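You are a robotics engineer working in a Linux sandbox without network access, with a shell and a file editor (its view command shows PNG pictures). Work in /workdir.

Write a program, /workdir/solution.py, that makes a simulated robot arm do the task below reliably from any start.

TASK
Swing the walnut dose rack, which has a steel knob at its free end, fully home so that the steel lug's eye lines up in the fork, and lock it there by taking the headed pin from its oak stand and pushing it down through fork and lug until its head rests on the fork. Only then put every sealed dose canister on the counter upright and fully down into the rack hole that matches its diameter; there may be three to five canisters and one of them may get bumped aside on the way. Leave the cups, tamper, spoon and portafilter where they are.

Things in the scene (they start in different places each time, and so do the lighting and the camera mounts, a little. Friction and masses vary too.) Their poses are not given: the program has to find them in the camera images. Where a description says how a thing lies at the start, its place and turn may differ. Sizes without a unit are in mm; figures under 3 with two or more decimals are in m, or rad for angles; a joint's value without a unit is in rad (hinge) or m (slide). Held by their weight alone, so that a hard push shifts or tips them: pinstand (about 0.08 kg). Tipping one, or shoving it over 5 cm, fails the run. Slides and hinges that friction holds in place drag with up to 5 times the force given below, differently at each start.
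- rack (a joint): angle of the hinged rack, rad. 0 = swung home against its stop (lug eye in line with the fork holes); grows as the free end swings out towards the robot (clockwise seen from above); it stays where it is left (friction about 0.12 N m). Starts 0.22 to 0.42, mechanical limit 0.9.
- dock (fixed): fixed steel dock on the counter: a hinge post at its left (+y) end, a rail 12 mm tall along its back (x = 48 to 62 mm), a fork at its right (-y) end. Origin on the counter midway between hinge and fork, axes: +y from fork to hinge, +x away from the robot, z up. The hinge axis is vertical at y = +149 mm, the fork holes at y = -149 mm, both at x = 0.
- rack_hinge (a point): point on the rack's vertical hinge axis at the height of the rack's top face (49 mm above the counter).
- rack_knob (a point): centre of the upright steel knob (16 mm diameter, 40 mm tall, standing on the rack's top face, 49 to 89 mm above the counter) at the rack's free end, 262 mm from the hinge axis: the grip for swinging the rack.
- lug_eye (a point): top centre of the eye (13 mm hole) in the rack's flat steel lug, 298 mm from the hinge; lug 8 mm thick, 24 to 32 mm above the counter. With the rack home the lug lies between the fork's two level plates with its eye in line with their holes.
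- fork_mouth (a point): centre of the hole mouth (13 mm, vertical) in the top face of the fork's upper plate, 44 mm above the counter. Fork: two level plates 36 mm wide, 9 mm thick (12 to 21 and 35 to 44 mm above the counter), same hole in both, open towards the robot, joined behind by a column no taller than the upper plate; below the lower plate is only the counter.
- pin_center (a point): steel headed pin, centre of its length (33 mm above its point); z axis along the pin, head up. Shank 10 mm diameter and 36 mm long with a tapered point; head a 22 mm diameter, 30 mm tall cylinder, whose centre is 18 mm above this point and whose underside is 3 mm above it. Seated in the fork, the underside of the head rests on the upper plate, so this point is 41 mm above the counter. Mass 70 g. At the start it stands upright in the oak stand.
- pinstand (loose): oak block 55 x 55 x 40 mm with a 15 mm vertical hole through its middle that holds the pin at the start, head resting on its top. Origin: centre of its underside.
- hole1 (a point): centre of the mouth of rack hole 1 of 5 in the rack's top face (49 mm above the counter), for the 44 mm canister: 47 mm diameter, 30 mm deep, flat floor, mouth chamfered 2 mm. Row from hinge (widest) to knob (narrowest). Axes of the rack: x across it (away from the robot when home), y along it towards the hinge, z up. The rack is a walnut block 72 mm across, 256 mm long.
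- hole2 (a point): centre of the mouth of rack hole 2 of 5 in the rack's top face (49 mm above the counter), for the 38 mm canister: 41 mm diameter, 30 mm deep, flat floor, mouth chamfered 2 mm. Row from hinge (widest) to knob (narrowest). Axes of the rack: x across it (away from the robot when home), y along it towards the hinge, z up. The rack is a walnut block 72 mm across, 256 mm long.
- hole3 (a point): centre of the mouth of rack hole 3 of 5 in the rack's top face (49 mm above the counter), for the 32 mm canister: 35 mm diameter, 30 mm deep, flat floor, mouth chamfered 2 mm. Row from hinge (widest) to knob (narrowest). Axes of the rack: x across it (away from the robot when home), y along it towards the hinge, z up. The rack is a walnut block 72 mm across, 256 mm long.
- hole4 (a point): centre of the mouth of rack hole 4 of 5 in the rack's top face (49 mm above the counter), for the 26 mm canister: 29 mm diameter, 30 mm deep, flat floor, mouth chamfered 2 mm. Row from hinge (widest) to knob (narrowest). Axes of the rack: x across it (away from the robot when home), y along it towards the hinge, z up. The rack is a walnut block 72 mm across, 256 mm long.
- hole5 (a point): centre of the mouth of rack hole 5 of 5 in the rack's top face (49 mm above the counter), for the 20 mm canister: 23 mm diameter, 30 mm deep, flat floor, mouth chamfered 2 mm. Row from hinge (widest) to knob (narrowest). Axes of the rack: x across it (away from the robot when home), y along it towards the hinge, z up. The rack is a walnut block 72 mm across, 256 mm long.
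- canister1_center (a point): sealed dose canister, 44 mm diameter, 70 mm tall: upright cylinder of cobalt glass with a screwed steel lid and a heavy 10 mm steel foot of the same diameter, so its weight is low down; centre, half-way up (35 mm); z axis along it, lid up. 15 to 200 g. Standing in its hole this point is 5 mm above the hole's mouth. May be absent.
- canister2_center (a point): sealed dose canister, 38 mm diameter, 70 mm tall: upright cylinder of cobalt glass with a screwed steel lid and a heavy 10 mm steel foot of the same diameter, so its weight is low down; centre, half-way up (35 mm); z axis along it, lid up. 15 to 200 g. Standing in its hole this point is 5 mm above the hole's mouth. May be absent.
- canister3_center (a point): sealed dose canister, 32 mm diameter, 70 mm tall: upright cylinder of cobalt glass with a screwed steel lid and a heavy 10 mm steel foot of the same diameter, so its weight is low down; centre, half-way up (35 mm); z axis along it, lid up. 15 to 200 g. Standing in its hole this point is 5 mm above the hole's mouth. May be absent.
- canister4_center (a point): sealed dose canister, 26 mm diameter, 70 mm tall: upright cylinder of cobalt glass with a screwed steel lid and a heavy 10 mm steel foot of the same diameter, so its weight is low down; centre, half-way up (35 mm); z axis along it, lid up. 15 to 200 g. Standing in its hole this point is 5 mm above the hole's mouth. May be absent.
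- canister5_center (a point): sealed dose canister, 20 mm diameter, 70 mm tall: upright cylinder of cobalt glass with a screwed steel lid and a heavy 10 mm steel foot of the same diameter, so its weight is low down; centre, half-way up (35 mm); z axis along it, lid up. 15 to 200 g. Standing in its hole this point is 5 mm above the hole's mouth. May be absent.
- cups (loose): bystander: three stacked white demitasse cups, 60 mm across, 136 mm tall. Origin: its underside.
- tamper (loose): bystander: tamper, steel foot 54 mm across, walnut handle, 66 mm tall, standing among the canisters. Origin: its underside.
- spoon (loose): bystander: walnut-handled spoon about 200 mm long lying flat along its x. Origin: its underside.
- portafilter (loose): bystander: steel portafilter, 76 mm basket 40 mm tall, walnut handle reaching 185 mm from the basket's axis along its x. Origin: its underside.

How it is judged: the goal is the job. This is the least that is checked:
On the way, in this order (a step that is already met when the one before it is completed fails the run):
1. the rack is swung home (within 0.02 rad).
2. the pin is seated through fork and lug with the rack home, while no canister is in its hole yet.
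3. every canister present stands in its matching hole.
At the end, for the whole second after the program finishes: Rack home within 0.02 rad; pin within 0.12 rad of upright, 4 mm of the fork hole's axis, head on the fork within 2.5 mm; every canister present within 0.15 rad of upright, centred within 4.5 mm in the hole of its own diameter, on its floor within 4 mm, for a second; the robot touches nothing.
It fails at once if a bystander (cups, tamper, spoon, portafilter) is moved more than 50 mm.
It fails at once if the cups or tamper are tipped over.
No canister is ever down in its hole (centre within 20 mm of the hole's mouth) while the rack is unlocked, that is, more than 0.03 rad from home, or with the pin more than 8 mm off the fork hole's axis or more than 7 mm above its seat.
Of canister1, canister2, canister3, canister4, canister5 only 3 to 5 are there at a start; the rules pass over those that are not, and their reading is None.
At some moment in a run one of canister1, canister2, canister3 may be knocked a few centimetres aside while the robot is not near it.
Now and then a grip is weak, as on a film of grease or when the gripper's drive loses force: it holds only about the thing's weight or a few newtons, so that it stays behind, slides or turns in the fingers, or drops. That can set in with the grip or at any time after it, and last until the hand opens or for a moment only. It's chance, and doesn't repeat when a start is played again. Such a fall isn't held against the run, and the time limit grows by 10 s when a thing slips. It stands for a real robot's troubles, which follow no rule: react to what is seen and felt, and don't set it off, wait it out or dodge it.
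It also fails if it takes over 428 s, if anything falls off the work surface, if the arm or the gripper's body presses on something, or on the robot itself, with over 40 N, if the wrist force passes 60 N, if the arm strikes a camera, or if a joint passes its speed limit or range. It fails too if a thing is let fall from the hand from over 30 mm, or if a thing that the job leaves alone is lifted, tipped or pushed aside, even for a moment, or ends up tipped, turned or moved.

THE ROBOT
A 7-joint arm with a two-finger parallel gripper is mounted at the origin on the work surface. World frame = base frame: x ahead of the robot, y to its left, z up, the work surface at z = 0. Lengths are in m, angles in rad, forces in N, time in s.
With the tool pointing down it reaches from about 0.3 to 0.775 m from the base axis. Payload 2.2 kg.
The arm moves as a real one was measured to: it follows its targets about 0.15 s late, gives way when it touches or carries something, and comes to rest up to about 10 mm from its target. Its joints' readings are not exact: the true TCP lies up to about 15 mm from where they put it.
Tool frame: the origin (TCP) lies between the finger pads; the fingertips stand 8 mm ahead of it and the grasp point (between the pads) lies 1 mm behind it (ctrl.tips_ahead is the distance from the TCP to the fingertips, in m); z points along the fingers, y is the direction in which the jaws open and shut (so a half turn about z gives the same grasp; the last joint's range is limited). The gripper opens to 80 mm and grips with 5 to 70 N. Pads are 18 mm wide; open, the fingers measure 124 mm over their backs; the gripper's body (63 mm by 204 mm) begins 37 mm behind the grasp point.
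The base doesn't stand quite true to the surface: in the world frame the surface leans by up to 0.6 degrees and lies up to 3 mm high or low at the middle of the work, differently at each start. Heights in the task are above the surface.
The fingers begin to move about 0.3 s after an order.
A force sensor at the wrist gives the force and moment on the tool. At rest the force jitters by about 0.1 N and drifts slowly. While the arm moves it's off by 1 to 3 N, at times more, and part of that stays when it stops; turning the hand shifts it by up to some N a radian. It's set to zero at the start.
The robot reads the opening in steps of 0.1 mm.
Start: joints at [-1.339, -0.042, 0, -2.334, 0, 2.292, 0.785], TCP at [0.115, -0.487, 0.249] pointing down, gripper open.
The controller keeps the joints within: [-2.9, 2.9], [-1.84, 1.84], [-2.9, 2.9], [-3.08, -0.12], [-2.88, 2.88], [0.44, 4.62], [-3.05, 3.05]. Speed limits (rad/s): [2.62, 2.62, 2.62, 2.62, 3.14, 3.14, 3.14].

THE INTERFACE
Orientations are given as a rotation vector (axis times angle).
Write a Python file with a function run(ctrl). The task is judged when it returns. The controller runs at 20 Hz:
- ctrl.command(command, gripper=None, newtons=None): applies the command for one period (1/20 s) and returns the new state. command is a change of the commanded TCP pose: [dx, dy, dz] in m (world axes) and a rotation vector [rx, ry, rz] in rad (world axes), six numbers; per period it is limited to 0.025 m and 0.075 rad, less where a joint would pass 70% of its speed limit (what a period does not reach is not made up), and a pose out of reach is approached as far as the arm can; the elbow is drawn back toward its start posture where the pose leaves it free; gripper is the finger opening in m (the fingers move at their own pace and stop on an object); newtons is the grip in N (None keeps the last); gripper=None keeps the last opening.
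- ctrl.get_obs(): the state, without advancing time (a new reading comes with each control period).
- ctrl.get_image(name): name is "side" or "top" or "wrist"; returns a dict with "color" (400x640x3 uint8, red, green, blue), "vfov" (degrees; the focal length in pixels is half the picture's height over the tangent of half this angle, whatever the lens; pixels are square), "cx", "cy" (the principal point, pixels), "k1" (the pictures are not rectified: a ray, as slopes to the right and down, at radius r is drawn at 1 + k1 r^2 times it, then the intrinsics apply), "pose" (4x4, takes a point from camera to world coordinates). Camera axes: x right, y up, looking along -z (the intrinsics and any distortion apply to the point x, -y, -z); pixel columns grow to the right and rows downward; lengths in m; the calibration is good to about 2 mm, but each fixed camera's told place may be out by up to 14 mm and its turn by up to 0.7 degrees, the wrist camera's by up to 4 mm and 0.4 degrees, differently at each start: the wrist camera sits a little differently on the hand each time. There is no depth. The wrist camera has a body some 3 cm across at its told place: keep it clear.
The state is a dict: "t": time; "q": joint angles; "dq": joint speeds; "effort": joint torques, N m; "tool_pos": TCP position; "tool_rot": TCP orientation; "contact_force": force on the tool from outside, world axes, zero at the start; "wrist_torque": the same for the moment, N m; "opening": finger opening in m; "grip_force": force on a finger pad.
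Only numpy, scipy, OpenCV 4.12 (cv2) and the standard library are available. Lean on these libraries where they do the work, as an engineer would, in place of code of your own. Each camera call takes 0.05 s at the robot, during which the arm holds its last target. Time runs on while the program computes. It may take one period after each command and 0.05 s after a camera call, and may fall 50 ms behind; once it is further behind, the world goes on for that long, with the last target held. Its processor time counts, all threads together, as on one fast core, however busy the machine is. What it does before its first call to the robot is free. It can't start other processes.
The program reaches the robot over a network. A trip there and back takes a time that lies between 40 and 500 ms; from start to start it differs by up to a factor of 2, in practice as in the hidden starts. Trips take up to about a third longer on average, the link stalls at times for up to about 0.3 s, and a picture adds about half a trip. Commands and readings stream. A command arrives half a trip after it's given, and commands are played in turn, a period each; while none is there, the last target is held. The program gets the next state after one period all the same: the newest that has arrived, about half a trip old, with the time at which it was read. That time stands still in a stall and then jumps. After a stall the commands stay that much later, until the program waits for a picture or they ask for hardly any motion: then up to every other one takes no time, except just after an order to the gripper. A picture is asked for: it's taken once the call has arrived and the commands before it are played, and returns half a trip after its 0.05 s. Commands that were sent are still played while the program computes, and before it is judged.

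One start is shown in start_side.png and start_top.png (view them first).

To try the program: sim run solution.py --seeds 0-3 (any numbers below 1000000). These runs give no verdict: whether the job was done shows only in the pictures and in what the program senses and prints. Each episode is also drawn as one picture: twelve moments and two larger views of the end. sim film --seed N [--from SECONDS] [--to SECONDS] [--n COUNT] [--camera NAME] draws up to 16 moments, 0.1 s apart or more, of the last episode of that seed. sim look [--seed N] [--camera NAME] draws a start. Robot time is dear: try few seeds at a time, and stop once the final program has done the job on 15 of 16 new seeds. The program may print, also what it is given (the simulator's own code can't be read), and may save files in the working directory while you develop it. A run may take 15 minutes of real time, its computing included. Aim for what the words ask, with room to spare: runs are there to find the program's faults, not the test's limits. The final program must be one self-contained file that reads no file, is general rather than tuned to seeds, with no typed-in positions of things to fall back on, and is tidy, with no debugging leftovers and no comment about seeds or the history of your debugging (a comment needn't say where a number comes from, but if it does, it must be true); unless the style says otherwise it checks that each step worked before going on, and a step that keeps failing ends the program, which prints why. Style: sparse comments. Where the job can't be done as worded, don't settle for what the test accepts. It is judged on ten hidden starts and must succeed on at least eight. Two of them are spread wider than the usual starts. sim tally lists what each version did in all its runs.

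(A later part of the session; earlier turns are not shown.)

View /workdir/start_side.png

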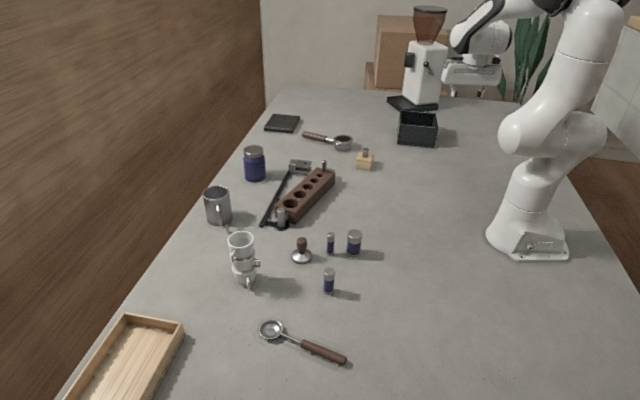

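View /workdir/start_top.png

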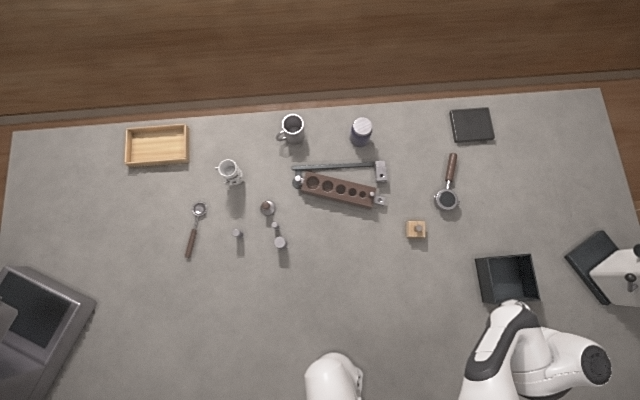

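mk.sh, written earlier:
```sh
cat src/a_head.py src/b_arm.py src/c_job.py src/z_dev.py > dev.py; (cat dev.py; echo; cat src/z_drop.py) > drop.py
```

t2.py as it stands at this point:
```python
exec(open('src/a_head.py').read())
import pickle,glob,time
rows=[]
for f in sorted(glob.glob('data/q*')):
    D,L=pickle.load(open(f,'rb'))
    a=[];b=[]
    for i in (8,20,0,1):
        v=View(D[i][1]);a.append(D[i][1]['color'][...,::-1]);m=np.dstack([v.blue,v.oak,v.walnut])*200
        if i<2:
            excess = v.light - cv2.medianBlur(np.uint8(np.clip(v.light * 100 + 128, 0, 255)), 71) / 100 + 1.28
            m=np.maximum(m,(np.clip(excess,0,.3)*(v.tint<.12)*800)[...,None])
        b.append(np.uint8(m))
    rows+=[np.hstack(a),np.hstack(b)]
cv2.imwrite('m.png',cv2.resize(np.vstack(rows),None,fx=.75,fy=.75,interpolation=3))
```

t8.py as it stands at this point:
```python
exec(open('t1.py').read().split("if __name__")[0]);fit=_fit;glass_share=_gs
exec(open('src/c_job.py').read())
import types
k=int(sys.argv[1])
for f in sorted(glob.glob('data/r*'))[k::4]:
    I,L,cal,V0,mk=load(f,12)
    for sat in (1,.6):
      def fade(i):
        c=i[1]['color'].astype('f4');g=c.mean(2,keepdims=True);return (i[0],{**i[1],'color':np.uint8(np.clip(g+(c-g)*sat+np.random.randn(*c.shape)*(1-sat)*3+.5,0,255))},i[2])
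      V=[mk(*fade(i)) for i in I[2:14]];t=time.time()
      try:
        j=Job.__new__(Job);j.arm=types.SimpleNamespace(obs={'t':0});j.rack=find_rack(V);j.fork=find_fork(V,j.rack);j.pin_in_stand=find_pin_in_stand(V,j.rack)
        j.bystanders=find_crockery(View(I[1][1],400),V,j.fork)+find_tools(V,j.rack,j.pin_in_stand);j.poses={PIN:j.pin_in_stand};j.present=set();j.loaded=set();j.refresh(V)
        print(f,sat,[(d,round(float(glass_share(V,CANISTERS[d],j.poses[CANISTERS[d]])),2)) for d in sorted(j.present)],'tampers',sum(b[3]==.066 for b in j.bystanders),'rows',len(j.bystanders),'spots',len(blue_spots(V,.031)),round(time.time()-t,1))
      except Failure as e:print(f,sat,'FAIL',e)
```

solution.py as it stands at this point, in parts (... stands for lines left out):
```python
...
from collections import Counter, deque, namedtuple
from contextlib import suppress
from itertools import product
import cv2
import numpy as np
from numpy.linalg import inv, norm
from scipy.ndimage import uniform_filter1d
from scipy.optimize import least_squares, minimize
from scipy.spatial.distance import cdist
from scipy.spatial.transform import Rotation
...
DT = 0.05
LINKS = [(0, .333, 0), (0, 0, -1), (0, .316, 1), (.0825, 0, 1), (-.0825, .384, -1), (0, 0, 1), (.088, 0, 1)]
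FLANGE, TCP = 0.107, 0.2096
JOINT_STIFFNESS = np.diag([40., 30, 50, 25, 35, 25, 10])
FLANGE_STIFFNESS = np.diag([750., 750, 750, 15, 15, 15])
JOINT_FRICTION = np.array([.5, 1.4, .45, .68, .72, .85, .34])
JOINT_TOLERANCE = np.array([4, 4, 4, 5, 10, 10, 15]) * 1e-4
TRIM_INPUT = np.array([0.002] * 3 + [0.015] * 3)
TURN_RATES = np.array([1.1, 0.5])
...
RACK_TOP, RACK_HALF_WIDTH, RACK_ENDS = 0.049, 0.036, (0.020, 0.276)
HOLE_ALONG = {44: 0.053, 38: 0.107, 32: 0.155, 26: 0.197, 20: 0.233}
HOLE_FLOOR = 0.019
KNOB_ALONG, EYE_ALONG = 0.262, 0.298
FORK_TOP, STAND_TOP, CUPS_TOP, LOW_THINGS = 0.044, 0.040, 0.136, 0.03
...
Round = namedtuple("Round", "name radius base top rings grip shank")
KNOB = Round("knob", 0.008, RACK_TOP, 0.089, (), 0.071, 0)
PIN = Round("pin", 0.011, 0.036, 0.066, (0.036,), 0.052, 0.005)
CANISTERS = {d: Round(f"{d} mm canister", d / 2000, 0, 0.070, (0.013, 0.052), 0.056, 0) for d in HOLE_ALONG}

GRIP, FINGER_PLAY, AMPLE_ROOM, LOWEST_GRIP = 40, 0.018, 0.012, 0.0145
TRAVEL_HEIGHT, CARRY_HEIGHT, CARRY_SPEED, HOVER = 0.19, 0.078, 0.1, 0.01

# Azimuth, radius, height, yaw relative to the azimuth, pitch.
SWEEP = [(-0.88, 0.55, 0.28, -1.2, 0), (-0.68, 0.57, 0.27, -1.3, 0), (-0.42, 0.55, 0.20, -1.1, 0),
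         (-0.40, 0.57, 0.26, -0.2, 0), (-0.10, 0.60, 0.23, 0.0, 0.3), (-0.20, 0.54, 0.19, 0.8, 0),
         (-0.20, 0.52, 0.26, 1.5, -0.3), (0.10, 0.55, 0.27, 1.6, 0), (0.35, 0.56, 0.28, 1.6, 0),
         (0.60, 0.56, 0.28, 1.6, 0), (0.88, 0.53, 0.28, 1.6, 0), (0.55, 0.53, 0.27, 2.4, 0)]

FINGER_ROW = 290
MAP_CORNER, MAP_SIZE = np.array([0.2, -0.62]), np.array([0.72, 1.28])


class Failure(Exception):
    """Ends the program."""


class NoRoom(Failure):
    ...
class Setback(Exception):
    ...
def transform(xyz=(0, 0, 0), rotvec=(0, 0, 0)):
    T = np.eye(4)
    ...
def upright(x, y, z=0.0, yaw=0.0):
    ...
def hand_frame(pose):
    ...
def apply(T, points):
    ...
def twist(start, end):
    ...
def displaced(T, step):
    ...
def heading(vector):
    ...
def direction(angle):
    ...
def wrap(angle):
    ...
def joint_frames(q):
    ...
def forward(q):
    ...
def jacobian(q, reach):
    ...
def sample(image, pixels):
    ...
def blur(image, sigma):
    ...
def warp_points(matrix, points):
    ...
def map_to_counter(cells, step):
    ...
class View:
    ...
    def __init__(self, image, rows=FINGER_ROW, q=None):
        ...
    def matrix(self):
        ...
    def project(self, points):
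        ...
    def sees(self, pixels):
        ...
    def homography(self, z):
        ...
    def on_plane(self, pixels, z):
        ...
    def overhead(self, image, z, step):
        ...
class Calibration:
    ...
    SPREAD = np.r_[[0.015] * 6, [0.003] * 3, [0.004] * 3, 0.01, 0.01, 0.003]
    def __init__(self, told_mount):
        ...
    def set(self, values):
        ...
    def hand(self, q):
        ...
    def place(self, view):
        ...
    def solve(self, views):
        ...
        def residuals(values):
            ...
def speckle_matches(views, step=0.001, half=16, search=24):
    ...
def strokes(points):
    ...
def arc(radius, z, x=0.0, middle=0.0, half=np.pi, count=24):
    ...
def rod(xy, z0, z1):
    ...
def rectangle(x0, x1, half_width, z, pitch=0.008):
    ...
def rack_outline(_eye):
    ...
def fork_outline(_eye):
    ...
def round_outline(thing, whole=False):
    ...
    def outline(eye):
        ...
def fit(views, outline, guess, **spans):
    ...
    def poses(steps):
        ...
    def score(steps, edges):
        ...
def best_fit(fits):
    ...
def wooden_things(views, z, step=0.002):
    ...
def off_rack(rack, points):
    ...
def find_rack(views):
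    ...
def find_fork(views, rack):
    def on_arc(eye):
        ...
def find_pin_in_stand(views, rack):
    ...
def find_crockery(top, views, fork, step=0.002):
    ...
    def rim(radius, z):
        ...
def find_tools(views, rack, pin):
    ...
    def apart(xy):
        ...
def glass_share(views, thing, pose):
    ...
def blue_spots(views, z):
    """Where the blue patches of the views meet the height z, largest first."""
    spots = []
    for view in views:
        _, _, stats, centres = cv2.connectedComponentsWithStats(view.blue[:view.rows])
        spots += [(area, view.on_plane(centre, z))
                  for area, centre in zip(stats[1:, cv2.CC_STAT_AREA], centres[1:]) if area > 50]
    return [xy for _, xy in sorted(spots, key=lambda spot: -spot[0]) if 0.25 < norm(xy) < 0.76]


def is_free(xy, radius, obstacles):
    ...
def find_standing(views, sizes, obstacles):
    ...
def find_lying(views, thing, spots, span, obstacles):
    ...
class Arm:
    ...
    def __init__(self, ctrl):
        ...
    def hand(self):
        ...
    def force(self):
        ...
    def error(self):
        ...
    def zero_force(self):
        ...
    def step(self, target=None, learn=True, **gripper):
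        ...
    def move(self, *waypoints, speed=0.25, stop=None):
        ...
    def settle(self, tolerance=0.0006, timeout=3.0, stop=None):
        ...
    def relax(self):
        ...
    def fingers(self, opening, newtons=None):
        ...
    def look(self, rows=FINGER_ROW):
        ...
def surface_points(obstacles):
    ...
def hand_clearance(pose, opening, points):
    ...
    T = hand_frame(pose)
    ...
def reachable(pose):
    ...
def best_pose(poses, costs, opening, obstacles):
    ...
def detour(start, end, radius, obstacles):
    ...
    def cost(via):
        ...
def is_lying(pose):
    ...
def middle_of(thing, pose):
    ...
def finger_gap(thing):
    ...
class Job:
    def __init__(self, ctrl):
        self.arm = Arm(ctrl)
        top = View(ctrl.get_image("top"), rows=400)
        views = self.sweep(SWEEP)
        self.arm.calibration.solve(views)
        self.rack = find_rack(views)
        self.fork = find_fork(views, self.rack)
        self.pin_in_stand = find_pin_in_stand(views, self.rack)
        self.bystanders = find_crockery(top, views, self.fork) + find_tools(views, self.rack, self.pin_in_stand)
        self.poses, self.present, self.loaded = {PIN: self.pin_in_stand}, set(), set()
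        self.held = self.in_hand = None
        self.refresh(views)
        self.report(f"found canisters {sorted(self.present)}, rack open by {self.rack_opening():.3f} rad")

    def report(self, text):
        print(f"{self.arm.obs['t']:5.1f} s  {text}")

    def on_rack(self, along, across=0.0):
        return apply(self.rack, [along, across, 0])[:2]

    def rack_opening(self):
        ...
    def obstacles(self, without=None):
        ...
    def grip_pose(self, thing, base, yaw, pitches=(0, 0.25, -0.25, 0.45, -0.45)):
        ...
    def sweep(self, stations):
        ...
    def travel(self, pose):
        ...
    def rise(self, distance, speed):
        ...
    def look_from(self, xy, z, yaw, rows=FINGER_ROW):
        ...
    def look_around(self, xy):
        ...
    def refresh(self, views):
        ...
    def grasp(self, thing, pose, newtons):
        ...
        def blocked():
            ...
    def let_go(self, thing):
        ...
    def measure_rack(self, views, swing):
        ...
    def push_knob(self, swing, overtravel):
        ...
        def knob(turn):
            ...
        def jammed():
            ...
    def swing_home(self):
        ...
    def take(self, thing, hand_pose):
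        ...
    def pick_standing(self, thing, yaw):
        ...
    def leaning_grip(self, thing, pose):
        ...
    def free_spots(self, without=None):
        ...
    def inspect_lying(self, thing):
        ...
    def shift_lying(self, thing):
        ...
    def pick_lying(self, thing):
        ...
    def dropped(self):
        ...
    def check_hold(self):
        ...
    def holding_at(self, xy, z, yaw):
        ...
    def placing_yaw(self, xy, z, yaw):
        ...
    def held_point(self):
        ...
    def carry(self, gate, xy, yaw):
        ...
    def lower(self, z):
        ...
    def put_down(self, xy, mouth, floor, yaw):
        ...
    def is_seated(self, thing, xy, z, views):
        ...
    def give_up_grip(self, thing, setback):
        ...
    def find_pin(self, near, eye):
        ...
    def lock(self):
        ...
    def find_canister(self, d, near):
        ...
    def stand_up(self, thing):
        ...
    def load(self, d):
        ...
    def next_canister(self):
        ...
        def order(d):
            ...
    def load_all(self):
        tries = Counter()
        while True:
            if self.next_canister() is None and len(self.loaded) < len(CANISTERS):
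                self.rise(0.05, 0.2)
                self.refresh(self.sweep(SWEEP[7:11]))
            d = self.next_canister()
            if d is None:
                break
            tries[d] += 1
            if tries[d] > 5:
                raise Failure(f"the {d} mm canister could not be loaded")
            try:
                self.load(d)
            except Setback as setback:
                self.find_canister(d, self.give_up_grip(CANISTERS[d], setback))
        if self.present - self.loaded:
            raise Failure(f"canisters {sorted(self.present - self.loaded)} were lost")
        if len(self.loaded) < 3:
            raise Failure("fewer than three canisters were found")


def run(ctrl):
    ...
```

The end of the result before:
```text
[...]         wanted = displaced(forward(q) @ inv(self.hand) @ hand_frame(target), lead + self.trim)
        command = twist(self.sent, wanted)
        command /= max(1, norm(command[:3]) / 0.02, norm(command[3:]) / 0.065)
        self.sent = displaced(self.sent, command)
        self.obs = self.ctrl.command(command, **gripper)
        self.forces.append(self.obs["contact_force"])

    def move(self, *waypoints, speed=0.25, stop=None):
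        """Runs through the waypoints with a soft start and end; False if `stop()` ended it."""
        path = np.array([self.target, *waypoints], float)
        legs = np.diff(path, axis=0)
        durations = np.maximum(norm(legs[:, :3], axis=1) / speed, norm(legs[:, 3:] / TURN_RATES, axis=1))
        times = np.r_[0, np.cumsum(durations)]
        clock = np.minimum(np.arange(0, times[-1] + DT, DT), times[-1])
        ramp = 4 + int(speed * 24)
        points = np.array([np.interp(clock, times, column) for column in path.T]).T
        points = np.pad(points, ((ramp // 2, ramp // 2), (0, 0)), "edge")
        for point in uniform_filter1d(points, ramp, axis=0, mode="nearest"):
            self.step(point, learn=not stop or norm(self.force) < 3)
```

```bash
cd /workdir; python3 - <<'E'
s=open('src/a_head.py').read()
s=s.replace("(0.55, 0.53, 0.27, 2.4, 0)]\n","""(0.55, 0.53, 0.27, 2.4, 0)]
OUTER_SWEEP = [(azimuth, 0.66, 0.28, 1.6, 0) for azimuth in (0.6, 0.4, 0.2, 0.0, -0.3, -0.5, -0.7, -0.85)]
CLOSING_SWEEP = [(azimuth, 0.47, 0.28, 1.6, 0) for azimuth in (0.1, 0.42, 0.72, 1.0)]
""")
s=s.replace("0.25 < norm(xy) < 0.76","0.25 < norm(xy) < 0.78")
s=s.replace("# Azimuth, radius, height","# Viewpoints as azimuth, radius, height")
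open('src/a_head.py','w').write(s)
s=open('src/c_job.py').read()
i=s.index("        self.rack = find_rack(views)");j=s.index("        self.poses, self.present")
s=s[:i]+'''        try:
            self.locate_fixtures(top, views)
        except Failure as failure:
            self.report(f"{failure}; looking further out")
            views += self.sweep(OUTER_SWEEP)
            self.locate_fixtures(top, views)
'''+s[j:]
s=s.replace("    def report(self",'''    def locate_fixtures(self, top, views):
        self.rack = find_rack(views)
        self.fork = find_fork(views, self.rack)
        self.pin_in_stand = find_pin_in_stand(views, self.rack)
        self.bystanders = find_crockery(top, views, self.fork) + find_tools(views, self.rack, self.pin_in_stand)

    def report(self''')
s=s.replace("SWEEP[7:11]","CLOSING_SWEEP").replace("< 0.765","< 0.775")
open('src/c_job.py','w').write(s)
E
sh mk.sh; sed -n '570,$p' solution.py
```

```bash
cd /workdir; sim run solution.py --seeds 100-107 | grep -v "mm canister loaded\|printed:\|drawn"
```

```text
        calm = 0
        for _ in range(round(timeout / DT)):
            self.step(learn=not stop)
            if stop and stop():
                return False
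            error = self.error
            near = norm(error[:3]) < tolerance and norm(error[3:]) < 12 * tolerance
            calm = calm + 1 if near and abs(self.obs["dq"]).max() < 0.02 else 0
            if calm >= 3:
                return True
        return False

    def relax(self):
        """Takes the hand's present place as the target."""
        self.target = np.r_[self.hand[:3, 3], self.target[3:]]

    def fingers(self, opening, newtons=None):
        self.step(gripper=opening, newtons=newtons, learn=False)
        readings = deque(maxlen=5)
        for k in range(60):
            self.step(learn=False)
            readings.append(self.obs["opening"])
            if k > 18 and np.ptp(readings) < 0.0003:
                break
        return self.obs["opening"]

    def look(self, rows=FINGER_ROW):
        self.settle(0.003)
        image = self.ctrl.get_image("wrist")
        self.step()
        # The joint angles of the moment the picture was taken follow from its told pose.
        q = self.obs["q"]
        drift = twist(forward(q), image["pose"] @ inv(self.calibration.told_mount))
        return self.calibration.place(View(image, rows, q + np.linalg.pinv(jacobian(q, TCP)) @ drift))


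def surface_points(obstacles):
    """Points on the obstacles, which are upright cylinders given as rows of x, y, radius, top."""
    ring = direction(np.linspace(0, 2 * np.pi, 20, endpoint=False))
    return np.concatenate([np.c_[[x, y] + scale * radius * ring, np.full(len(ring), z)]
                           for x, y, radius, top in obstacles
                           for scale, z in [(0.5, top), *((1, z) for z in np.arange(top, 0, -0.012))]])


def hand_clearance(pose, opening, points):
    """Smallest gap from the hand to the points, and from all but its fingertips to the counter."""
    # Boxes in the tool frame: fingertips, fingers, body, camera, wrist.
    widths = np.array([opening / 2 + 0.016, opening / 2 + 0.024, 0.102, 0.028, 0.05])
    low = np.c_[[-0.010, -0.012, -0.032, 0.030, -0.05], -widths, [-0.012, -0.036, -0.11, -0.11, -0.25]]
    high = np.c_[[0.010, 0.012, 0.032, 0.097, 0.05], widths, [0.010, -0.012, -0.036, -0.066, -0.10]]
    T = hand_frame(pose)
    local = apply(inv(T), points)[:, None]
    outside = np.maximum(np.maximum(low - local, local - high), 0)
    lowest = T[2, 3] + np.minimum(low * T[2, :3], high * T[2, :3]).sum(1)[1:].min()
    return min(np.sqrt((outside ** 2).sum(-1).min(initial=1)), lowest)


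def reachable(pose):
    """Within reach and the last joint's range, and not leaning far towards the base."""
    wrist = apply(hand_frame(pose), [0, 0, -TCP])[:2]
    return (max(0.28, norm(pose[:2]) - 0.1) < norm(wrist) < 0.775
            and abs(pose[3] - heading(wrist) - np.pi / 4) < 2.7 - 0.6 * abs(pose[4]))


def best_pose(poses, costs, opening, obstacles):
    """The hand pose that best trades room to spare against its cost."""
    # The cups' radius allows for a handle on every side; that allowance is the first thing to give.
    for allowance in (0, 0.006, 0.012):
        points = surface_points(obstacles - np.outer(obstacles[:, 3] == CUPS_TOP, [0, 0, allowance, 0]))
        best, best_value = None, -np.inf
        for k in np.argsort(costs):
            if AMPLE_ROOM - costs[k] > best_value and reachable(poses[k]):
                gap = hand_clearance(poses[k], opening, points[norm(points[:, :2] - poses[k][:2], axis=1) < 0.25])
                if gap > 0.002 and min(gap, AMPLE_ROOM) - costs[k] > best_value:
                    best, best_value = np.array(poses[k]), min(gap, AMPLE_ROOM) - costs[k]
        if best is not None:
            return best
    raise NoRoom(f"no room for the hand near {np.round(poses[0][:3], 3).tolist()}")


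def detour(start, end, radius, obstacles):
    """A via point that keeps a carried thing from passing over others, above all tall ones."""
    offsets = np.stack(np.meshgrid(*[np.linspace(-0.24, 0.24, 17)] * 2), -1).reshape(-1, 2)
    vias = (start + end) / 2 + offsets
    weights = np.where(obstacles[:, 3] > CARRY_HEIGHT - 0.005, 10000, 4000 * obstacles[:, 3])

    def cost(via):
        path = np.r_[np.linspace(start, via, 25), np.linspace(via, end, 25)]
        lengths = np.repeat([norm(via - start), norm(end - via)], 25) / 25
        overlap = np.maximum(radius + 0.02 + obstacles[:, 2] - cdist(path, obstacles[:, :2]), 0)
        return lengths @ (1 + (overlap * weights).max(1))
    return min(vias[abs(norm(vias, axis=1) - 0.53) < 0.2], key=cost)


def is_lying(pose):
    return pose[2, 2] < 0.5


def middle_of(thing, pose):
    return apply(pose, [0, 0, thing.top / 2])[:2]


def finger_gap(thing):
    return 2 * thing.radius + FINGER_PLAY


class Job:
    def __init__(self, ctrl):
        self.arm = Arm(ctrl)
        top = View(ctrl.get_image("top"), rows=400)
        views = self.sweep(SWEEP)
        self.arm.calibration.solve(views)
        try:
            self.locate_fixtures(top, views)
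        except Failure as failure:
            self.report(f"{failure}; looking further out")
            views += self.sweep(OUTER_SWEEP)
            self.locate_fixtures(top, views)
        self.poses, self.present, self.loaded = {PIN: self.pin_in_stand}, set(), set()
        self.held = self.in_hand = None
        self.refresh(views)
        self.report(f"found canisters {sorted(self.present)}, rack open by {self.rack_opening():.3f} rad")

    def locate_fixtures(self, top, views):
        self.rack = find_rack(views)
        self.fork = find_fork(views, self.rack)
        self.pin_in_stand = find_pin_in_stand(views, self.rack)
        self.bystanders = find_crockery(top, views, self.fork) + find_tools(views, self.rack, self.pin_in_stand)

    def report(self, text):
        print(f"{self.arm.obs['t']:5.1f} s  {text}")

    def on_rack(self, along, across=0.0):
        return apply(self.rack, [along, across, 0])[:2]

    def rack_opening(self):
        return wrap(heading(self.fork[:2, 3] - self.rack[:2, 3]) - heading(self.rack[:2, 0]))

    def obstacles(self, without=None):
        """Rows of x, y, radius, top for everything but the thing `without`."""
        rows = [*self.bystanders, (*self.on_rack(0), 0.014, 0.064)]
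        rows += [(*self.on_rack(along), RACK_HALF_WIDTH, RACK_TOP) for along in np.linspace(0.05, 0.246, 9)]
        rows += [(*apply(self.fork, [0, back, 0])[:2], 0.022, FORK_TOP) for back in (0, 0.04)]
        rows += [(*apply(self.fork, [-along, 0.055, 0])[:2], 0.018, 0.012) for along in np.arange(0, 0.33, 0.02)]
        if without is not KNOB:
            rows.append((*self.on_rack(KNOB_ALONG), KNOB.radius, KNOB.top))
        for thing, pose in self.poses.items():
            if thing is not without:
                size = (thing.top / 2, 2 * thing.radius) if is_lying(pose) else (thing.radius, pose[2, 3] + thing.top)
                rows.append((*middle_of(thing, pose), *size))
        return np.array(rows)

    def grip_pose(self, thing, base, yaw, pitches=(0, 0.25, -0.25, 0.45, -0.45)):
        """A roomy hand pose for gripping the thing when it is upright at `base`, with a yaw near `yaw`."""
        options = [(turn, pitch) for turn in np.arange(-63, 64) / 10 for pitch in pitches]
        poses = [[*base[:2], base[2] + thing.grip, yaw + turn, pitch] for turn, pitch in options]
        return best_pose(poses, abs(np.array(options)) @ [0.0015, 0.015], finger_gap(thing), self.obstacles(thing))

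    def sweep(self, stations):
        views = []
        for azimuth, radius, z, yaw, pitch in stations:
            self.arm.move([*(radius * direction(azimuth)), z, azimuth + yaw, pitch])
            views.append(self.arm.look())
        return views

    def travel(self, pose):
        """Moves the empty hand, over the top of everything unless the straight way is clear."""
        ends, points = np.array([self.arm.target, pose]), surface_points(self.obstacles())
        if all(hand_clearance(step, 0.08, points) > 0.012 for step in np.linspace(*ends, 20)):
            self.arm.move(pose)
        else:
            ends[:, 2] = np.maximum(ends[:, 2], TRAVEL_HEIGHT)
            self.arm.move(*ends, pose)

    def rise(self, distance, speed):
        self.arm.move(self.arm.target + [0, 0, distance, 0, 0], speed=speed)

    def look_from(self, xy, z, yaw, rows=FINGER_ROW):
        xy = xy * np.clip(norm(xy), 0.33, 0.73) / norm(xy)
        self.travel([*xy, z, heading(xy) + np.clip(yaw - heading(xy), -1.95, 3.5), 0])
        return self.arm.look(rows)

    def look_around(self, xy):
        """Views of a place from both sides and from above."""
        yaw = heading(xy) + np.clip(self.arm.target[3] - heading(xy), -1.5, 3)
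        return [self.look_from(apply(upright(*xy, 0, yaw), [*offset, 0])[:2], 0.23, yaw)
                for offset in ((0.02, 0.07), (-0.07, 0), (0.02, -0.07))]

    def refresh(self, views):
        """Updates the canisters standing on the counter; returns the sizes not seen where they were."""
        doubtful = {}
        for d in self.present - self.loaded:
            pose = self.poses.get(CANISTERS[d])
            if pose is not None and not is_lying(pose):
                seen, score = fit(views, round_outline(CANISTERS[d]), pose, x=0.002, y=0.002)
                if score < 0.22 or norm(seen[:2, 3] - pose[:2, 3]) > 0.004:
                    doubtful[d] = self.poses.pop(CANISTERS[d])
        sizes = {d for d, thing in CANISTERS.items() if thing not in self.poses}
        solid = self.obstacles()
        for d, xy in find_standing(views, sizes, solid[solid[:, 3] > LOW_THINGS]).items():
            if d not in doubtful or norm(xy - doubtful[d][:2, 3]) < 0.15:
                self.poses[CANISTERS[d]] = upright(*xy)
                self.present.add(d)
                doubtful.pop(d, None)
        self.poses.update({CANISTERS[d]: pose for d, pose in doubtful.items()})
        return set(doubtful)

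    def grasp(self, thing, pose, newtons):
        """Lowers the open hand from above to `pose` and closes it."""
        arm = self.arm
        arm.step(gripper=finger_gap(thing))
        self.travel([*pose[:2], arm.target[2], *pose[3:]])
        if not arm.settle(0.002, 6.0):
            raise Setback("could not be reached")
        arm.zero_force()

        def blocked():
            return arm.force[2] > 6
        if arm.move(pose, speed=0.04, stop=blocked):
            arm.settle(0.001, 2.0, blocked)
        if blocked():
            raise Setback("was hit on the way down")
        if abs(arm.fingers(0.0, newtons) - 2 * thing.radius) > 0.0028:
            raise Setback("was missed by the fingers")

    def let_go(self, thing):
        self.arm.fingers(finger_gap(thing))
        self.held = None
        self.arm.relax()
        self.rise(0.05, 0.08)

    def measure_rack(self, views, swing):
        turned, score = fit(views, rack_outline, self.rack @ upright(0, 0, 0, swing), yaw=abs(swing) + 0.06)
        if score < 0.2:
            raise Failure("lost sight of the rack")
        self.rack = fit(views, rack_outline, turned, x=0.002, y=0.002, yaw=0.005)[0]

    def push_knob(self, swing, overtravel):
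        arm, start, z = self.arm, heading(self.rack[:2, 0]), KNOB.grip

        def knob(turn):
            return self.rack[:2, 3] + KNOB_ALONG * direction(start + turn)

        def jammed():
            return norm(arm.force) > 18
        yaw = self.grip_pose(KNOB, [*knob(swing), 0], start + swing, pitches=[0])[3] - swing
        self.travel([*knob(0), 0.115, yaw, 0])
        self.grasp(KNOB, [*knob(0), z, yaw, 0], 20)
        arm.zero_force()
        *path, end = [[*knob(turn), z, yaw + turn, 0]
                      for turn in [*np.linspace(0, max(swing - 0.03, 0), 8), swing + overtravel]]
        if arm.move(*path, speed=0.04, stop=jammed) and arm.move(end, speed=0.01, stop=jammed):
            arm.settle(timeout=1.0, stop=jammed)

    def swing_home(self):
        for attempt in range(4):
            swing = self.rack_opening()
            if abs(swing) < 0.006:
                return
            try:
                self.push_knob(swing, 0.012 + 0.005 * attempt)
            except Setback as setback:
                self.report(f"the knob {setback}")
            self.let_go(KNOB)
            along = heading(self.fork[:2, 3] - self.rack[:2, 3])
            views = [self.look_from(self.fork[:2, 3] - back * direction(along), z, along)
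                     for back, z in ((0.1, 0.17), (0.02, 0.15))]
            self.measure_rack(views, swing)
            self.fork = fit(views, fork_outline, self.fork, x=0.002, y=0.002)[0]
            self.report(f"rack is {self.rack_opening():.4f} rad from home")
        if abs(self.rack_opening()) >= 0.006:
            raise Failure("the rack would not swing home")

    def take(self, thing, hand_pose):
        """Grips the thing where it is known to be, and checks that it comes along."""
        arm, pose = self.arm, self.poses[thing]
        self.grasp(thing, hand_pose, GRIP)
        if arm.obs["grip_force"] < GRIP / 3:
            raise Setback("is gripped too weakly")
        # The jaws centre the thing and square it up, which leaves its place and turn between them.
        relative = inv(arm.hand) @ pose
        self.in_hand = transform(relative[:3, 3] * [1, 0, 1], (0, np.arctan2(relative[0, 2], relative[2, 2]), 0))
        self.held = thing
        self.rise(0.02, 0.05)
        if self.check_hold() > 0.003 and not is_lying(pose):
            self.lower(pose[2, 3])
            raise Setback("slid in the fingers")
        del self.poses[thing]

    def pick_standing(self, thing, yaw):
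        pose = self.poses[thing]
        grip = self.grip_pose(thing, pose[:3, 3], yaw)
        view = self.look_from(pose[:2, 3] - 0.01 * direction(grip[3]), pose[2, 3] + 0.12, grip[3], rows=330)
        self.poses[thing], score = fit([view], round_outline(thing), pose, x=0.004, y=0.004)
        if score < 0.18:
            raise Setback("is not where it was")
        grip[:2] = self.poses[thing][:2, 3]
        self.take(thing, grip)

    def leaning_grip(self, thing, pose):
        """A grip on a lying thing, leaning over its top end so that a quarter turn stands it up."""
        x, y, z = apply(pose, [0, 0, thing.grip + 0.004])
        poses = [[x, y, max(z, LOWEST_GRIP), heading(pose[:2, 2]) + flips * np.pi, pitch]
                 for flips in range(-2, 3) for pitch in ((-0.8,) if flips % 2 else (0.5, 0.65))]
        costs = [0.01 * abs(pose[4] - 0.65) for pose in poses]
        return best_pose(poses, costs, finger_gap(thing), self.obstacles(thing))

    def free_spots(self, without=None):
        """Open places on the counter, the nearest to the hand first."""
        spots = [radius * direction(azimuth) for radius in (0.40, 0.47) for azimuth in np.arange(-0.7, 0.9, 0.1)]
        spots = [spot for spot in spots if is_free(spot, 0.09, self.obstacles(without))]
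        if not spots:
            raise Failure("there is no open place on the counter")
        return sorted(spots, key=lambda spot: norm(spot - self.arm.target[:2]))

    def inspect_lying(self, thing):
        middle = middle_of(thing, self.poses[thing])
        views = [self.look_from(middle - 0.05 * direction(self.arm.target[3]), 0.16, self.arm.target[3])]
        pose = find_lying(views, thing, [middle], 0.016, self.obstacles(thing))
        if pose is None:
            raise Setback("is not where it was")
        self.poses[thing] = pose

    def shift_lying(self, thing):
        """Moves a lying thing, gripped from straight above, to where a leaning hand has room."""
        arm, pose = self.arm, self.poses[thing]
        x, y, z = apply(pose, [0, 0, (thing.base + thing.top) / 2])
        z = max(z, LOWEST_GRIP + 0.0015)
        # Jaws that come at it askew turn it square as they close.
        options = list(product(heading(pose[:2, 2]) + np.arange(-2, 3) * np.pi, (0, 0.25, -0.25, 0.5, -0.5)))
        costs = [0.001 * abs(yaw - heading([x, y]) - 1) + 0.01 * abs(skew) for yaw, skew in options]
        grip = best_pose([[x, y, z, yaw + skew, 0] for yaw, skew in options], costs, finger_gap(thing),
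                         self.obstacles(thing))
        skew = wrap(2 * (grip[3] - heading(pose[:2, 2]))) / 2
        pose = self.poses[thing] = upright(x, y, 0, skew) @ upright(-x, -y) @ pose
        places = [(spot, heading(spot) + turn) for spot in self.free_spots(thing)[:12] for turn in (0, 0.8, 1.6, 2.4)]
        for spot, yaw in places:
            moved = hand_frame([*spot, z, yaw, 0]) @ inv(hand_frame(grip)) @ pose
            with suppress(NoRoom):
                self.leaning_grip(thing, moved)
                break
        else:
            raise Failure(f"there is no room to stand the {thing.name} up")
        self.travel([x, y, 0.1, grip[3], 0])
        self.take(thing, grip)
        if not arm.move([x, y, 0.16, grip[3], 0], [*spot, 0.16, yaw, 0], [*spot, z + HOVER, yaw, 0],
                        speed=CARRY_SPEED, stop=self.dropped):
            raise Setback("slipped out of the fingers")
        arm.settle(0.002)
        self.lower(thing.radius)
        self.let_go(thing)
        self.poses[thing] = moved

    def pick_lying(self, thing):
        self.report(f"the {thing.name} lies on its side")
        self.inspect_lying(thing)
        try:
            grip = self.leaning_grip(thing, self.poses[thing])
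        except NoRoom:
            self.shift_lying(thing)
            self.inspect_lying(thing)
            grip = self.leaning_grip(thing, self.poses[thing])
        self.travel([*grip[:2], 0.08, *grip[3:]])
        self.take(thing, grip)
        self.rise(TRAVEL_HEIGHT - self.arm.target[2], 0.1)

    def dropped(self):
        return self.arm.obs["opening"] < 2 * self.held.radius - 0.004

    def check_hold(self):
        """Measures how the held thing sits in the fingers; returns how far its lower end has moved."""
        thing, view = self.held, self.arm.look(rows=395)
        if self.dropped():
            raise Setback("slipped out of the fingers")
        hand, to_grip, outline = self.arm.calibration.hand(view.q), upright(0, 0, thing.grip), round_outline(thing)
        pose, score = fit([view], outline, hand @ self.in_hand, z=0.02)
        turned, turned_score = fit([view], lambda eye: outline(eye + to_grip[:3, 3]) - to_grip[:3, 3],
                                   hand @ self.in_hand @ to_grip, z=0.02, pitch=0.4)
        if turned_score > score + 0.15:
            pose, score = turned @ inv(to_grip), turned_score
        shift = norm((inv(hand) @ pose - self.in_hand)[:3, 3]) if score > 0.2 else 0.0
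        if shift > 0.002:
            self.in_hand = inv(hand) @ pose
        return shift

    def holding_at(self, xy, z, yaw):
        """The hand pose that holds the thing upright with its lowest point at xy, z."""
        pose = np.array([0, 0, 0, yaw, -np.arctan2(self.in_hand[0, 2], -self.in_hand[2, 2])])
        pose[:3] = [*xy, z] - apply(hand_frame(pose), self.in_hand[:3, 3])
        return pose

    def placing_yaw(self, xy, z, yaw):
        turns = np.arange(-63, 64) / 10
        poses = [self.holding_at(xy, z, yaw + turn) for turn in turns]
        return best_pose(poses, 0.0015 * abs(turns), finger_gap(self.held), self.obstacles())[3]

    def held_point(self):
        return (self.arm.hand @ self.in_hand)[:3, 3]

    def carry(self, gate, xy, yaw):
        """Takes the held thing to above xy, by way of `gate`."""
        arm, start, first_yaw = self.arm, self.held_point()[:2], self.arm.target[3]
        z = CARRY_HEIGHT if abs(self.holding_at(xy, 0, yaw)[4]) < 0.5 else TRAVEL_HEIGHT - 0.04
        via = detour(start, gate, self.held.radius, self.obstacles())
        share = norm(via - start) / (norm(via - start) + norm(gate - via) + 1e-6)
        path = [(start, z, first_yaw), (via, z, first_yaw + share * (yaw - first_yaw)), (gate, z, yaw),
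                (xy, z, yaw), (xy, CARRY_HEIGHT, yaw)]
        arm.zero_force()
        if not arm.move(*[self.holding_at(*point) for point in path], speed=CARRY_SPEED,
                        stop=lambda: self.dropped() or norm(arm.force) > 15):
            if self.dropped():
                raise Setback("slipped out of the fingers")
            raise Failure(f"the {self.held.name} struck something on the way")

    def lower(self, z):
        """Lowers the held thing until it rests at height z or sticks, yielding sideways; returns the gap left."""
        arm = self.arm
        arm.zero_force()
        target, gaps = arm.target.copy(), deque(maxlen=24)
        lowest = target[2] - max(self.held_point()[2] - z, 0) - 0.004
        for _ in range(400):
            force = arm.force
            gaps.append(self.held_point()[2] - z)
            stuck = len(gaps) == gaps.maxlen and np.ptp(gaps) < 0.0004
            if stuck or self.dropped() or (gaps[-1] < 0.0025 and force[2] > 2) or norm(force) > 30:
                break
            target[:2] += 0.0004 * DT * (force[:2] - np.clip(force[:2], -2, 2))
            if force[2] < 12:
                target[2] = max(target[2] - 0.012 * DT, lowest)
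            arm.step(target, learn=norm(force) < 2 and target[2] > lowest)
        return gaps[-1]

    def put_down(self, xy, mouth, floor, yaw):
        """Puts the held thing, already above xy, down through `mouth` onto `floor` and lets go."""
        thing = self.held
        for _ in range(3):
            self.check_hold()
            self.arm.move(self.holding_at(xy, mouth + HOVER, yaw), speed=0.04)
            self.arm.settle(0.0008, 3.0)
            if self.lower(floor) < 0.015 or self.dropped():
                self.let_go(thing)
                self.poses[thing] = upright(*xy, floor)
                return
            self.report(f"the {thing.name} stuck at the mouth")
            self.arm.move(self.holding_at(xy, mouth + 2 * HOVER, yaw), speed=0.04)
        raise Failure(f"the {thing.name} would not go in")

    def is_seated(self, thing, xy, z, views):
        depth = {"z": 0.008} if len(views) > 1 else {}
        pose, score = fit(views, round_outline(thing), upright(*xy, z), x=0.004, y=0.004, **depth)
        off = pose[:3, 3] - [*xy, z]
        return score > 0.3 and norm(off[:2]) < 0.0035 and abs(off[2]) < 0.0025

    def give_up_grip(self, thing, setback):
        """Opens the hand after a setback; returns where the thing was last known to be."""
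        self.report(f"the {thing.name} {setback}")
        last = middle_of(thing, self.poses.pop(thing)) if thing in self.poses else self.held_point()[:2]
        self.let_go(thing)
        return last

    def find_pin(self, near, eye):
        views = self.look_around(near)
        fits = [fit(views, round_outline(PIN), self.pin_in_stand, x=0.01, y=0.01),
                fit(views, round_outline(PIN), upright(*eye, FORK_TOP - 0.02), x=0.004, y=0.004, z=0.018)]
        pose, score = best_fit(fits)
        if score < 0.28:
            spots = [near + offset for offset in product((-0.12, -0.04, 0.04, 0.12), repeat=2)]
            pose = find_lying(views, PIN, spots, 0.04, self.obstacles())
        if pose is None:
            raise Failure("the pin was lost")
        self.poses[PIN] = pose

    def lock(self):
        seat = FORK_TOP - PIN.base
        for _ in range(5):
            eye, along = (2 * self.fork[:2, 3] + self.on_rack(EYE_ALONG)) / 3, heading(self.rack[:2, 0])
            try:
                if is_lying(self.poses[PIN]):
                    self.pick_lying(PIN)
                else:
                    self.pick_standing(PIN, along)
                yaw = self.placing_yaw(eye, seat, along)
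                self.carry(eye + 0.03 * direction(along), eye, yaw)
                self.put_down(eye, FORK_TOP, seat, yaw)
            except Setback as setback:
                self.find_pin(self.give_up_grip(PIN, setback), eye)
                if norm(self.poses[PIN][:3, 3] - [*eye, seat]) > 0.005:
                    continue
            views = [self.look_from(eye - back * direction(along), 0.14, along) for back in (0.0, 0.09)]
            self.measure_rack(views, 0)
            if self.is_seated(PIN, eye, seat, views) and abs(self.rack_opening()) < 0.015:
                return self.report("pin seated")
            self.swing_home()
            self.find_pin(eye, eye)
        raise Failure("the pin could not be seated")

    def find_canister(self, d, near):
        """Looks for a canister that has left its place: in its hole, standing, or on its side."""
        thing, hole, views = CANISTERS[d], self.on_rack(HOLE_ALONG[d]), self.look_around(near)
        if self.is_seated(thing, hole, HOLE_FLOOR, views):
            self.poses[thing] = upright(*hole, HOLE_FLOOR)
            return self.loaded.add(d)
        self.refresh(views)
        if thing in self.poses:
            return
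        spots, obstacles = [], self.obstacles()
        for spot in blue_spots(views, 1.5 * thing.radius):
            if is_free(spot, 0, obstacles) and all(norm(spot - other) > 0.015 for other in spots):
                spots.append(spot)
        standing, score = fit(views, round_outline(thing), upright(*near), x=0.09, y=0.09)
        on_rack, rack_score = fit(views, round_outline(thing), upright(*hole, RACK_TOP), x=0.04, y=0.04)
        if score > 0.3 and is_free(standing[:2, 3], 0, obstacles):
            self.poses[thing] = standing
        elif (lying := find_lying(views, thing, spots[:5], 0.016, obstacles)) is not None:
            self.poses[thing] = lying
        elif rack_score > 0.35 and off_rack(self.rack, on_rack[:2, 3]) == 0:
            self.poses[thing] = on_rack

    def stand_up(self, thing):
        self.pick_lying(thing)
        options = [(rank, spot, turn) for rank, spot in enumerate(self.free_spots()) for turn in np.arange(-12, 13) / 2]
        poses = [self.holding_at(spot, 0, self.arm.target[3] + turn) for _, spot, turn in options]
        costs = [0.0003 * rank + 0.001 * abs(turn) for rank, _, turn in options]
        pose = best_pose(poses, costs, finger_gap(thing), self.obstacles())
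        spot = apply(hand_frame(pose), self.in_hand[:3, 3])[:2]
        self.carry(spot, spot, pose[3])
        self.put_down(spot, 0, 0, pose[3])

    def load(self, d):
        thing, hole, yaw = CANISTERS[d], self.on_rack(HOLE_ALONG[d]), heading(self.rack[:2, 0]) + np.pi
        if is_lying(self.poses[thing]):
            self.stand_up(thing)
        base = self.poses[thing][:3, 3]
        if d in self.refresh([self.look_from(base[:2], 0.19, self.grip_pose(thing, base, yaw)[3])]):
            raise Setback("is not where it was")
        self.pick_standing(thing, self.arm.target[3])
        yaw = self.placing_yaw(hole, HOLE_FLOOR, yaw)
        self.carry(self.on_rack(HOLE_ALONG[d], -0.07), hole, yaw)
        self.put_down(hole, RACK_TOP, HOLE_FLOOR, yaw)
        if not self.is_seated(thing, hole, HOLE_FLOOR, [self.look_from(hole - 0.02 * direction(yaw), 0.16, yaw)]):
            raise Setback("is not seen in its hole")
        self.loaded.add(d)
        self.report(f"{thing.name} loaded")

    def next_canister(self):
        """Standing ones first, the one nearest its hole before the others, which clears the way."""
        def order(d):
            pose = self.poses[CANISTERS[d]]
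            return is_lying(pose), norm(pose[:2, 3] - self.on_rack(HOLE_ALONG[d]))
        return min((d for d in self.present - self.loaded if CANISTERS[d] in self.poses), key=order, default=None)

    def load_all(self):
        tries = Counter()
        while True:
            if self.next_canister() is None and len(self.loaded) < len(CANISTERS):
                self.rise(0.05, 0.2)
                self.refresh(self.sweep(CLOSING_SWEEP))
            d = self.next_canister()
            if d is None:
                break
            tries[d] += 1
            if tries[d] > 5:
                raise Failure(f"the {d} mm canister could not be loaded")
            try:
                self.load(d)
            except Setback as setback:
                self.find_canister(d, self.give_up_grip(CANISTERS[d], setback))
        if self.present - self.loaded:
            raise Failure(f"canisters {sorted(self.present - self.loaded)} were lost")
        if len(self.loaded) < 3:
            raise Failure("fewer than three canisters were found")


def run(ctrl):
    try:
        job = Job(ctrl)
        job.swing_home()
        job.lock()
        job.load_all()
        job.report(f"done: rack locked, canisters {sorted(job.loaded)} loaded")
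    except Failure as failure:
        print(f"stopped: {failure}")
```

```text
seed 100: ran (218.91 s, 2.76 s of it while the program computed)
  peaks (forces smoothed over 0.04 s; joint_speed as a share of its limit): {'wrist_N': 2.93, 'joint_speed': 0.39}
    calibrated on 1779 patches, median error 0.12 mm
     45.8 s  found canisters [26, 38, 44], rack open by 0.415 rad
     73.9 s  rack is 0.0011 rad from home
    101.4 s  pin seated
    217.3 s  done: rack locked, canisters [26, 38, 44] loaded
seed 101: ran (82.72 s, 3.88 s of it while the program computed)
  peaks (forces smoothed over 0.04 s; joint_speed as a share of its limit): {'wrist_N': 2.11, 'joint_speed': 0.39}
    calibrated on 1715 patches, median error 0.12 mm
     43.4 s  found canisters [20, 26, 32, 38, 44], rack open by 0.278 rad
     71.9 s  rack is -0.0003 rad from home
    stopped: no room for the hand near [0.682, -0.174, 0.06]
seed 102: ran (174.9 s, 3.23 s of it while the program computed)
  peaks (forces smoothed over 0.04 s; joint_speed as a share of its limit): {'wrist_N': 2.86, 'joint_speed': 0.43}
    calibrated on 1525 patches, median error 0.12 mm
     43.6 s  found canisters [20, 44], rack open by 0.357 rad
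     68.9 s  rack is -0.0003 rad from home
     95.3 s  pin seated
    stopped: no room for the hand near [0.598, 0.16, 0.056]
seed 103: ran (230.5 s, 2.41 s of it while the program computed)
  peaks (forces smoothed over 0.04 s; joint_speed as a share of its limit): {'wrist_N': 3.15, 'joint_speed': 0.39}
    calibrated on 1401 patches, median error 0.12 mm
     48.5 s  found canisters [26, 38, 44], rack open by 0.394 rad
     74.8 s  rack is 0.0000 rad from home
    108.6 s  pin seated
    228.8 s  done: rack locked, canisters [26, 38, 44] loaded
seed 104: ran (253.86 s, 3.64 s of it while the program computed)
  peaks (forces smoothed over 0.04 s; joint_speed as a share of its limit): {'wrist_N': 2.84, 'joint_speed': 0.39}
    calibrated on 1743 patches, median error 0.12 mm
     46.3 s  found canisters [20, 26, 38, 44], rack open by 0.294 rad
     74.9 s  rack is -0.0003 rad from home
    104.3 s  pin seated
    252.3 s  done: rack locked, canisters [20, 26, 38, 44] loaded
seed 105: ran (237.86 s, 1.65 s of it while the program computed)
  peaks (forces smoothed over 0.04 s; joint_speed as a share of its limit): {'wrist_N': 4.06, 'joint_speed': 0.39}
    calibrated on 1435 patches, median error 0.12 mm
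     42.8 s  found canisters [26, 32, 38, 44], rack open by 0.300 rad
     67.5 s  rack is -0.0023 rad from home
     97.0 s  pin seated
    236.3 s  done: rack locked, canisters [26, 32, 38, 44] loaded
seed 106: ran (218.97 s, 2.22 s of it while the program computed)
  peaks (forces smoothed over 0.04 s; joint_speed as a share of its limit): {'wrist_N': 4.64, 'joint_speed': 0.39}
    calibrated on 1235 patches, median error 0.13 mm
     44.7 s  found canisters [26, 38, 44], rack open by 0.414 rad
     72.0 s  rack is -0.0002 rad from home
     99.7 s  pin seated
    217.4 s  done: rack locked, canisters [26, 38, 44] loaded
seed 107: ran (89.98 s, 3.67 s of it while the program computed)
  peaks (forces smoothed over 0.04 s; joint_speed as a share of its limit): {'wrist_N': 2.03, 'joint_speed': 0.39}
    calibrated on 1364 patches, median error 0.11 mm
     47.0 s  found canisters [20, 26, 32, 38, 44], rack open by 0.317 rad
     76.6 s  rack is -0.0016 rad from home
    stopped: no room for the hand near [0.685, -0.136, 0.06]
8 run
```

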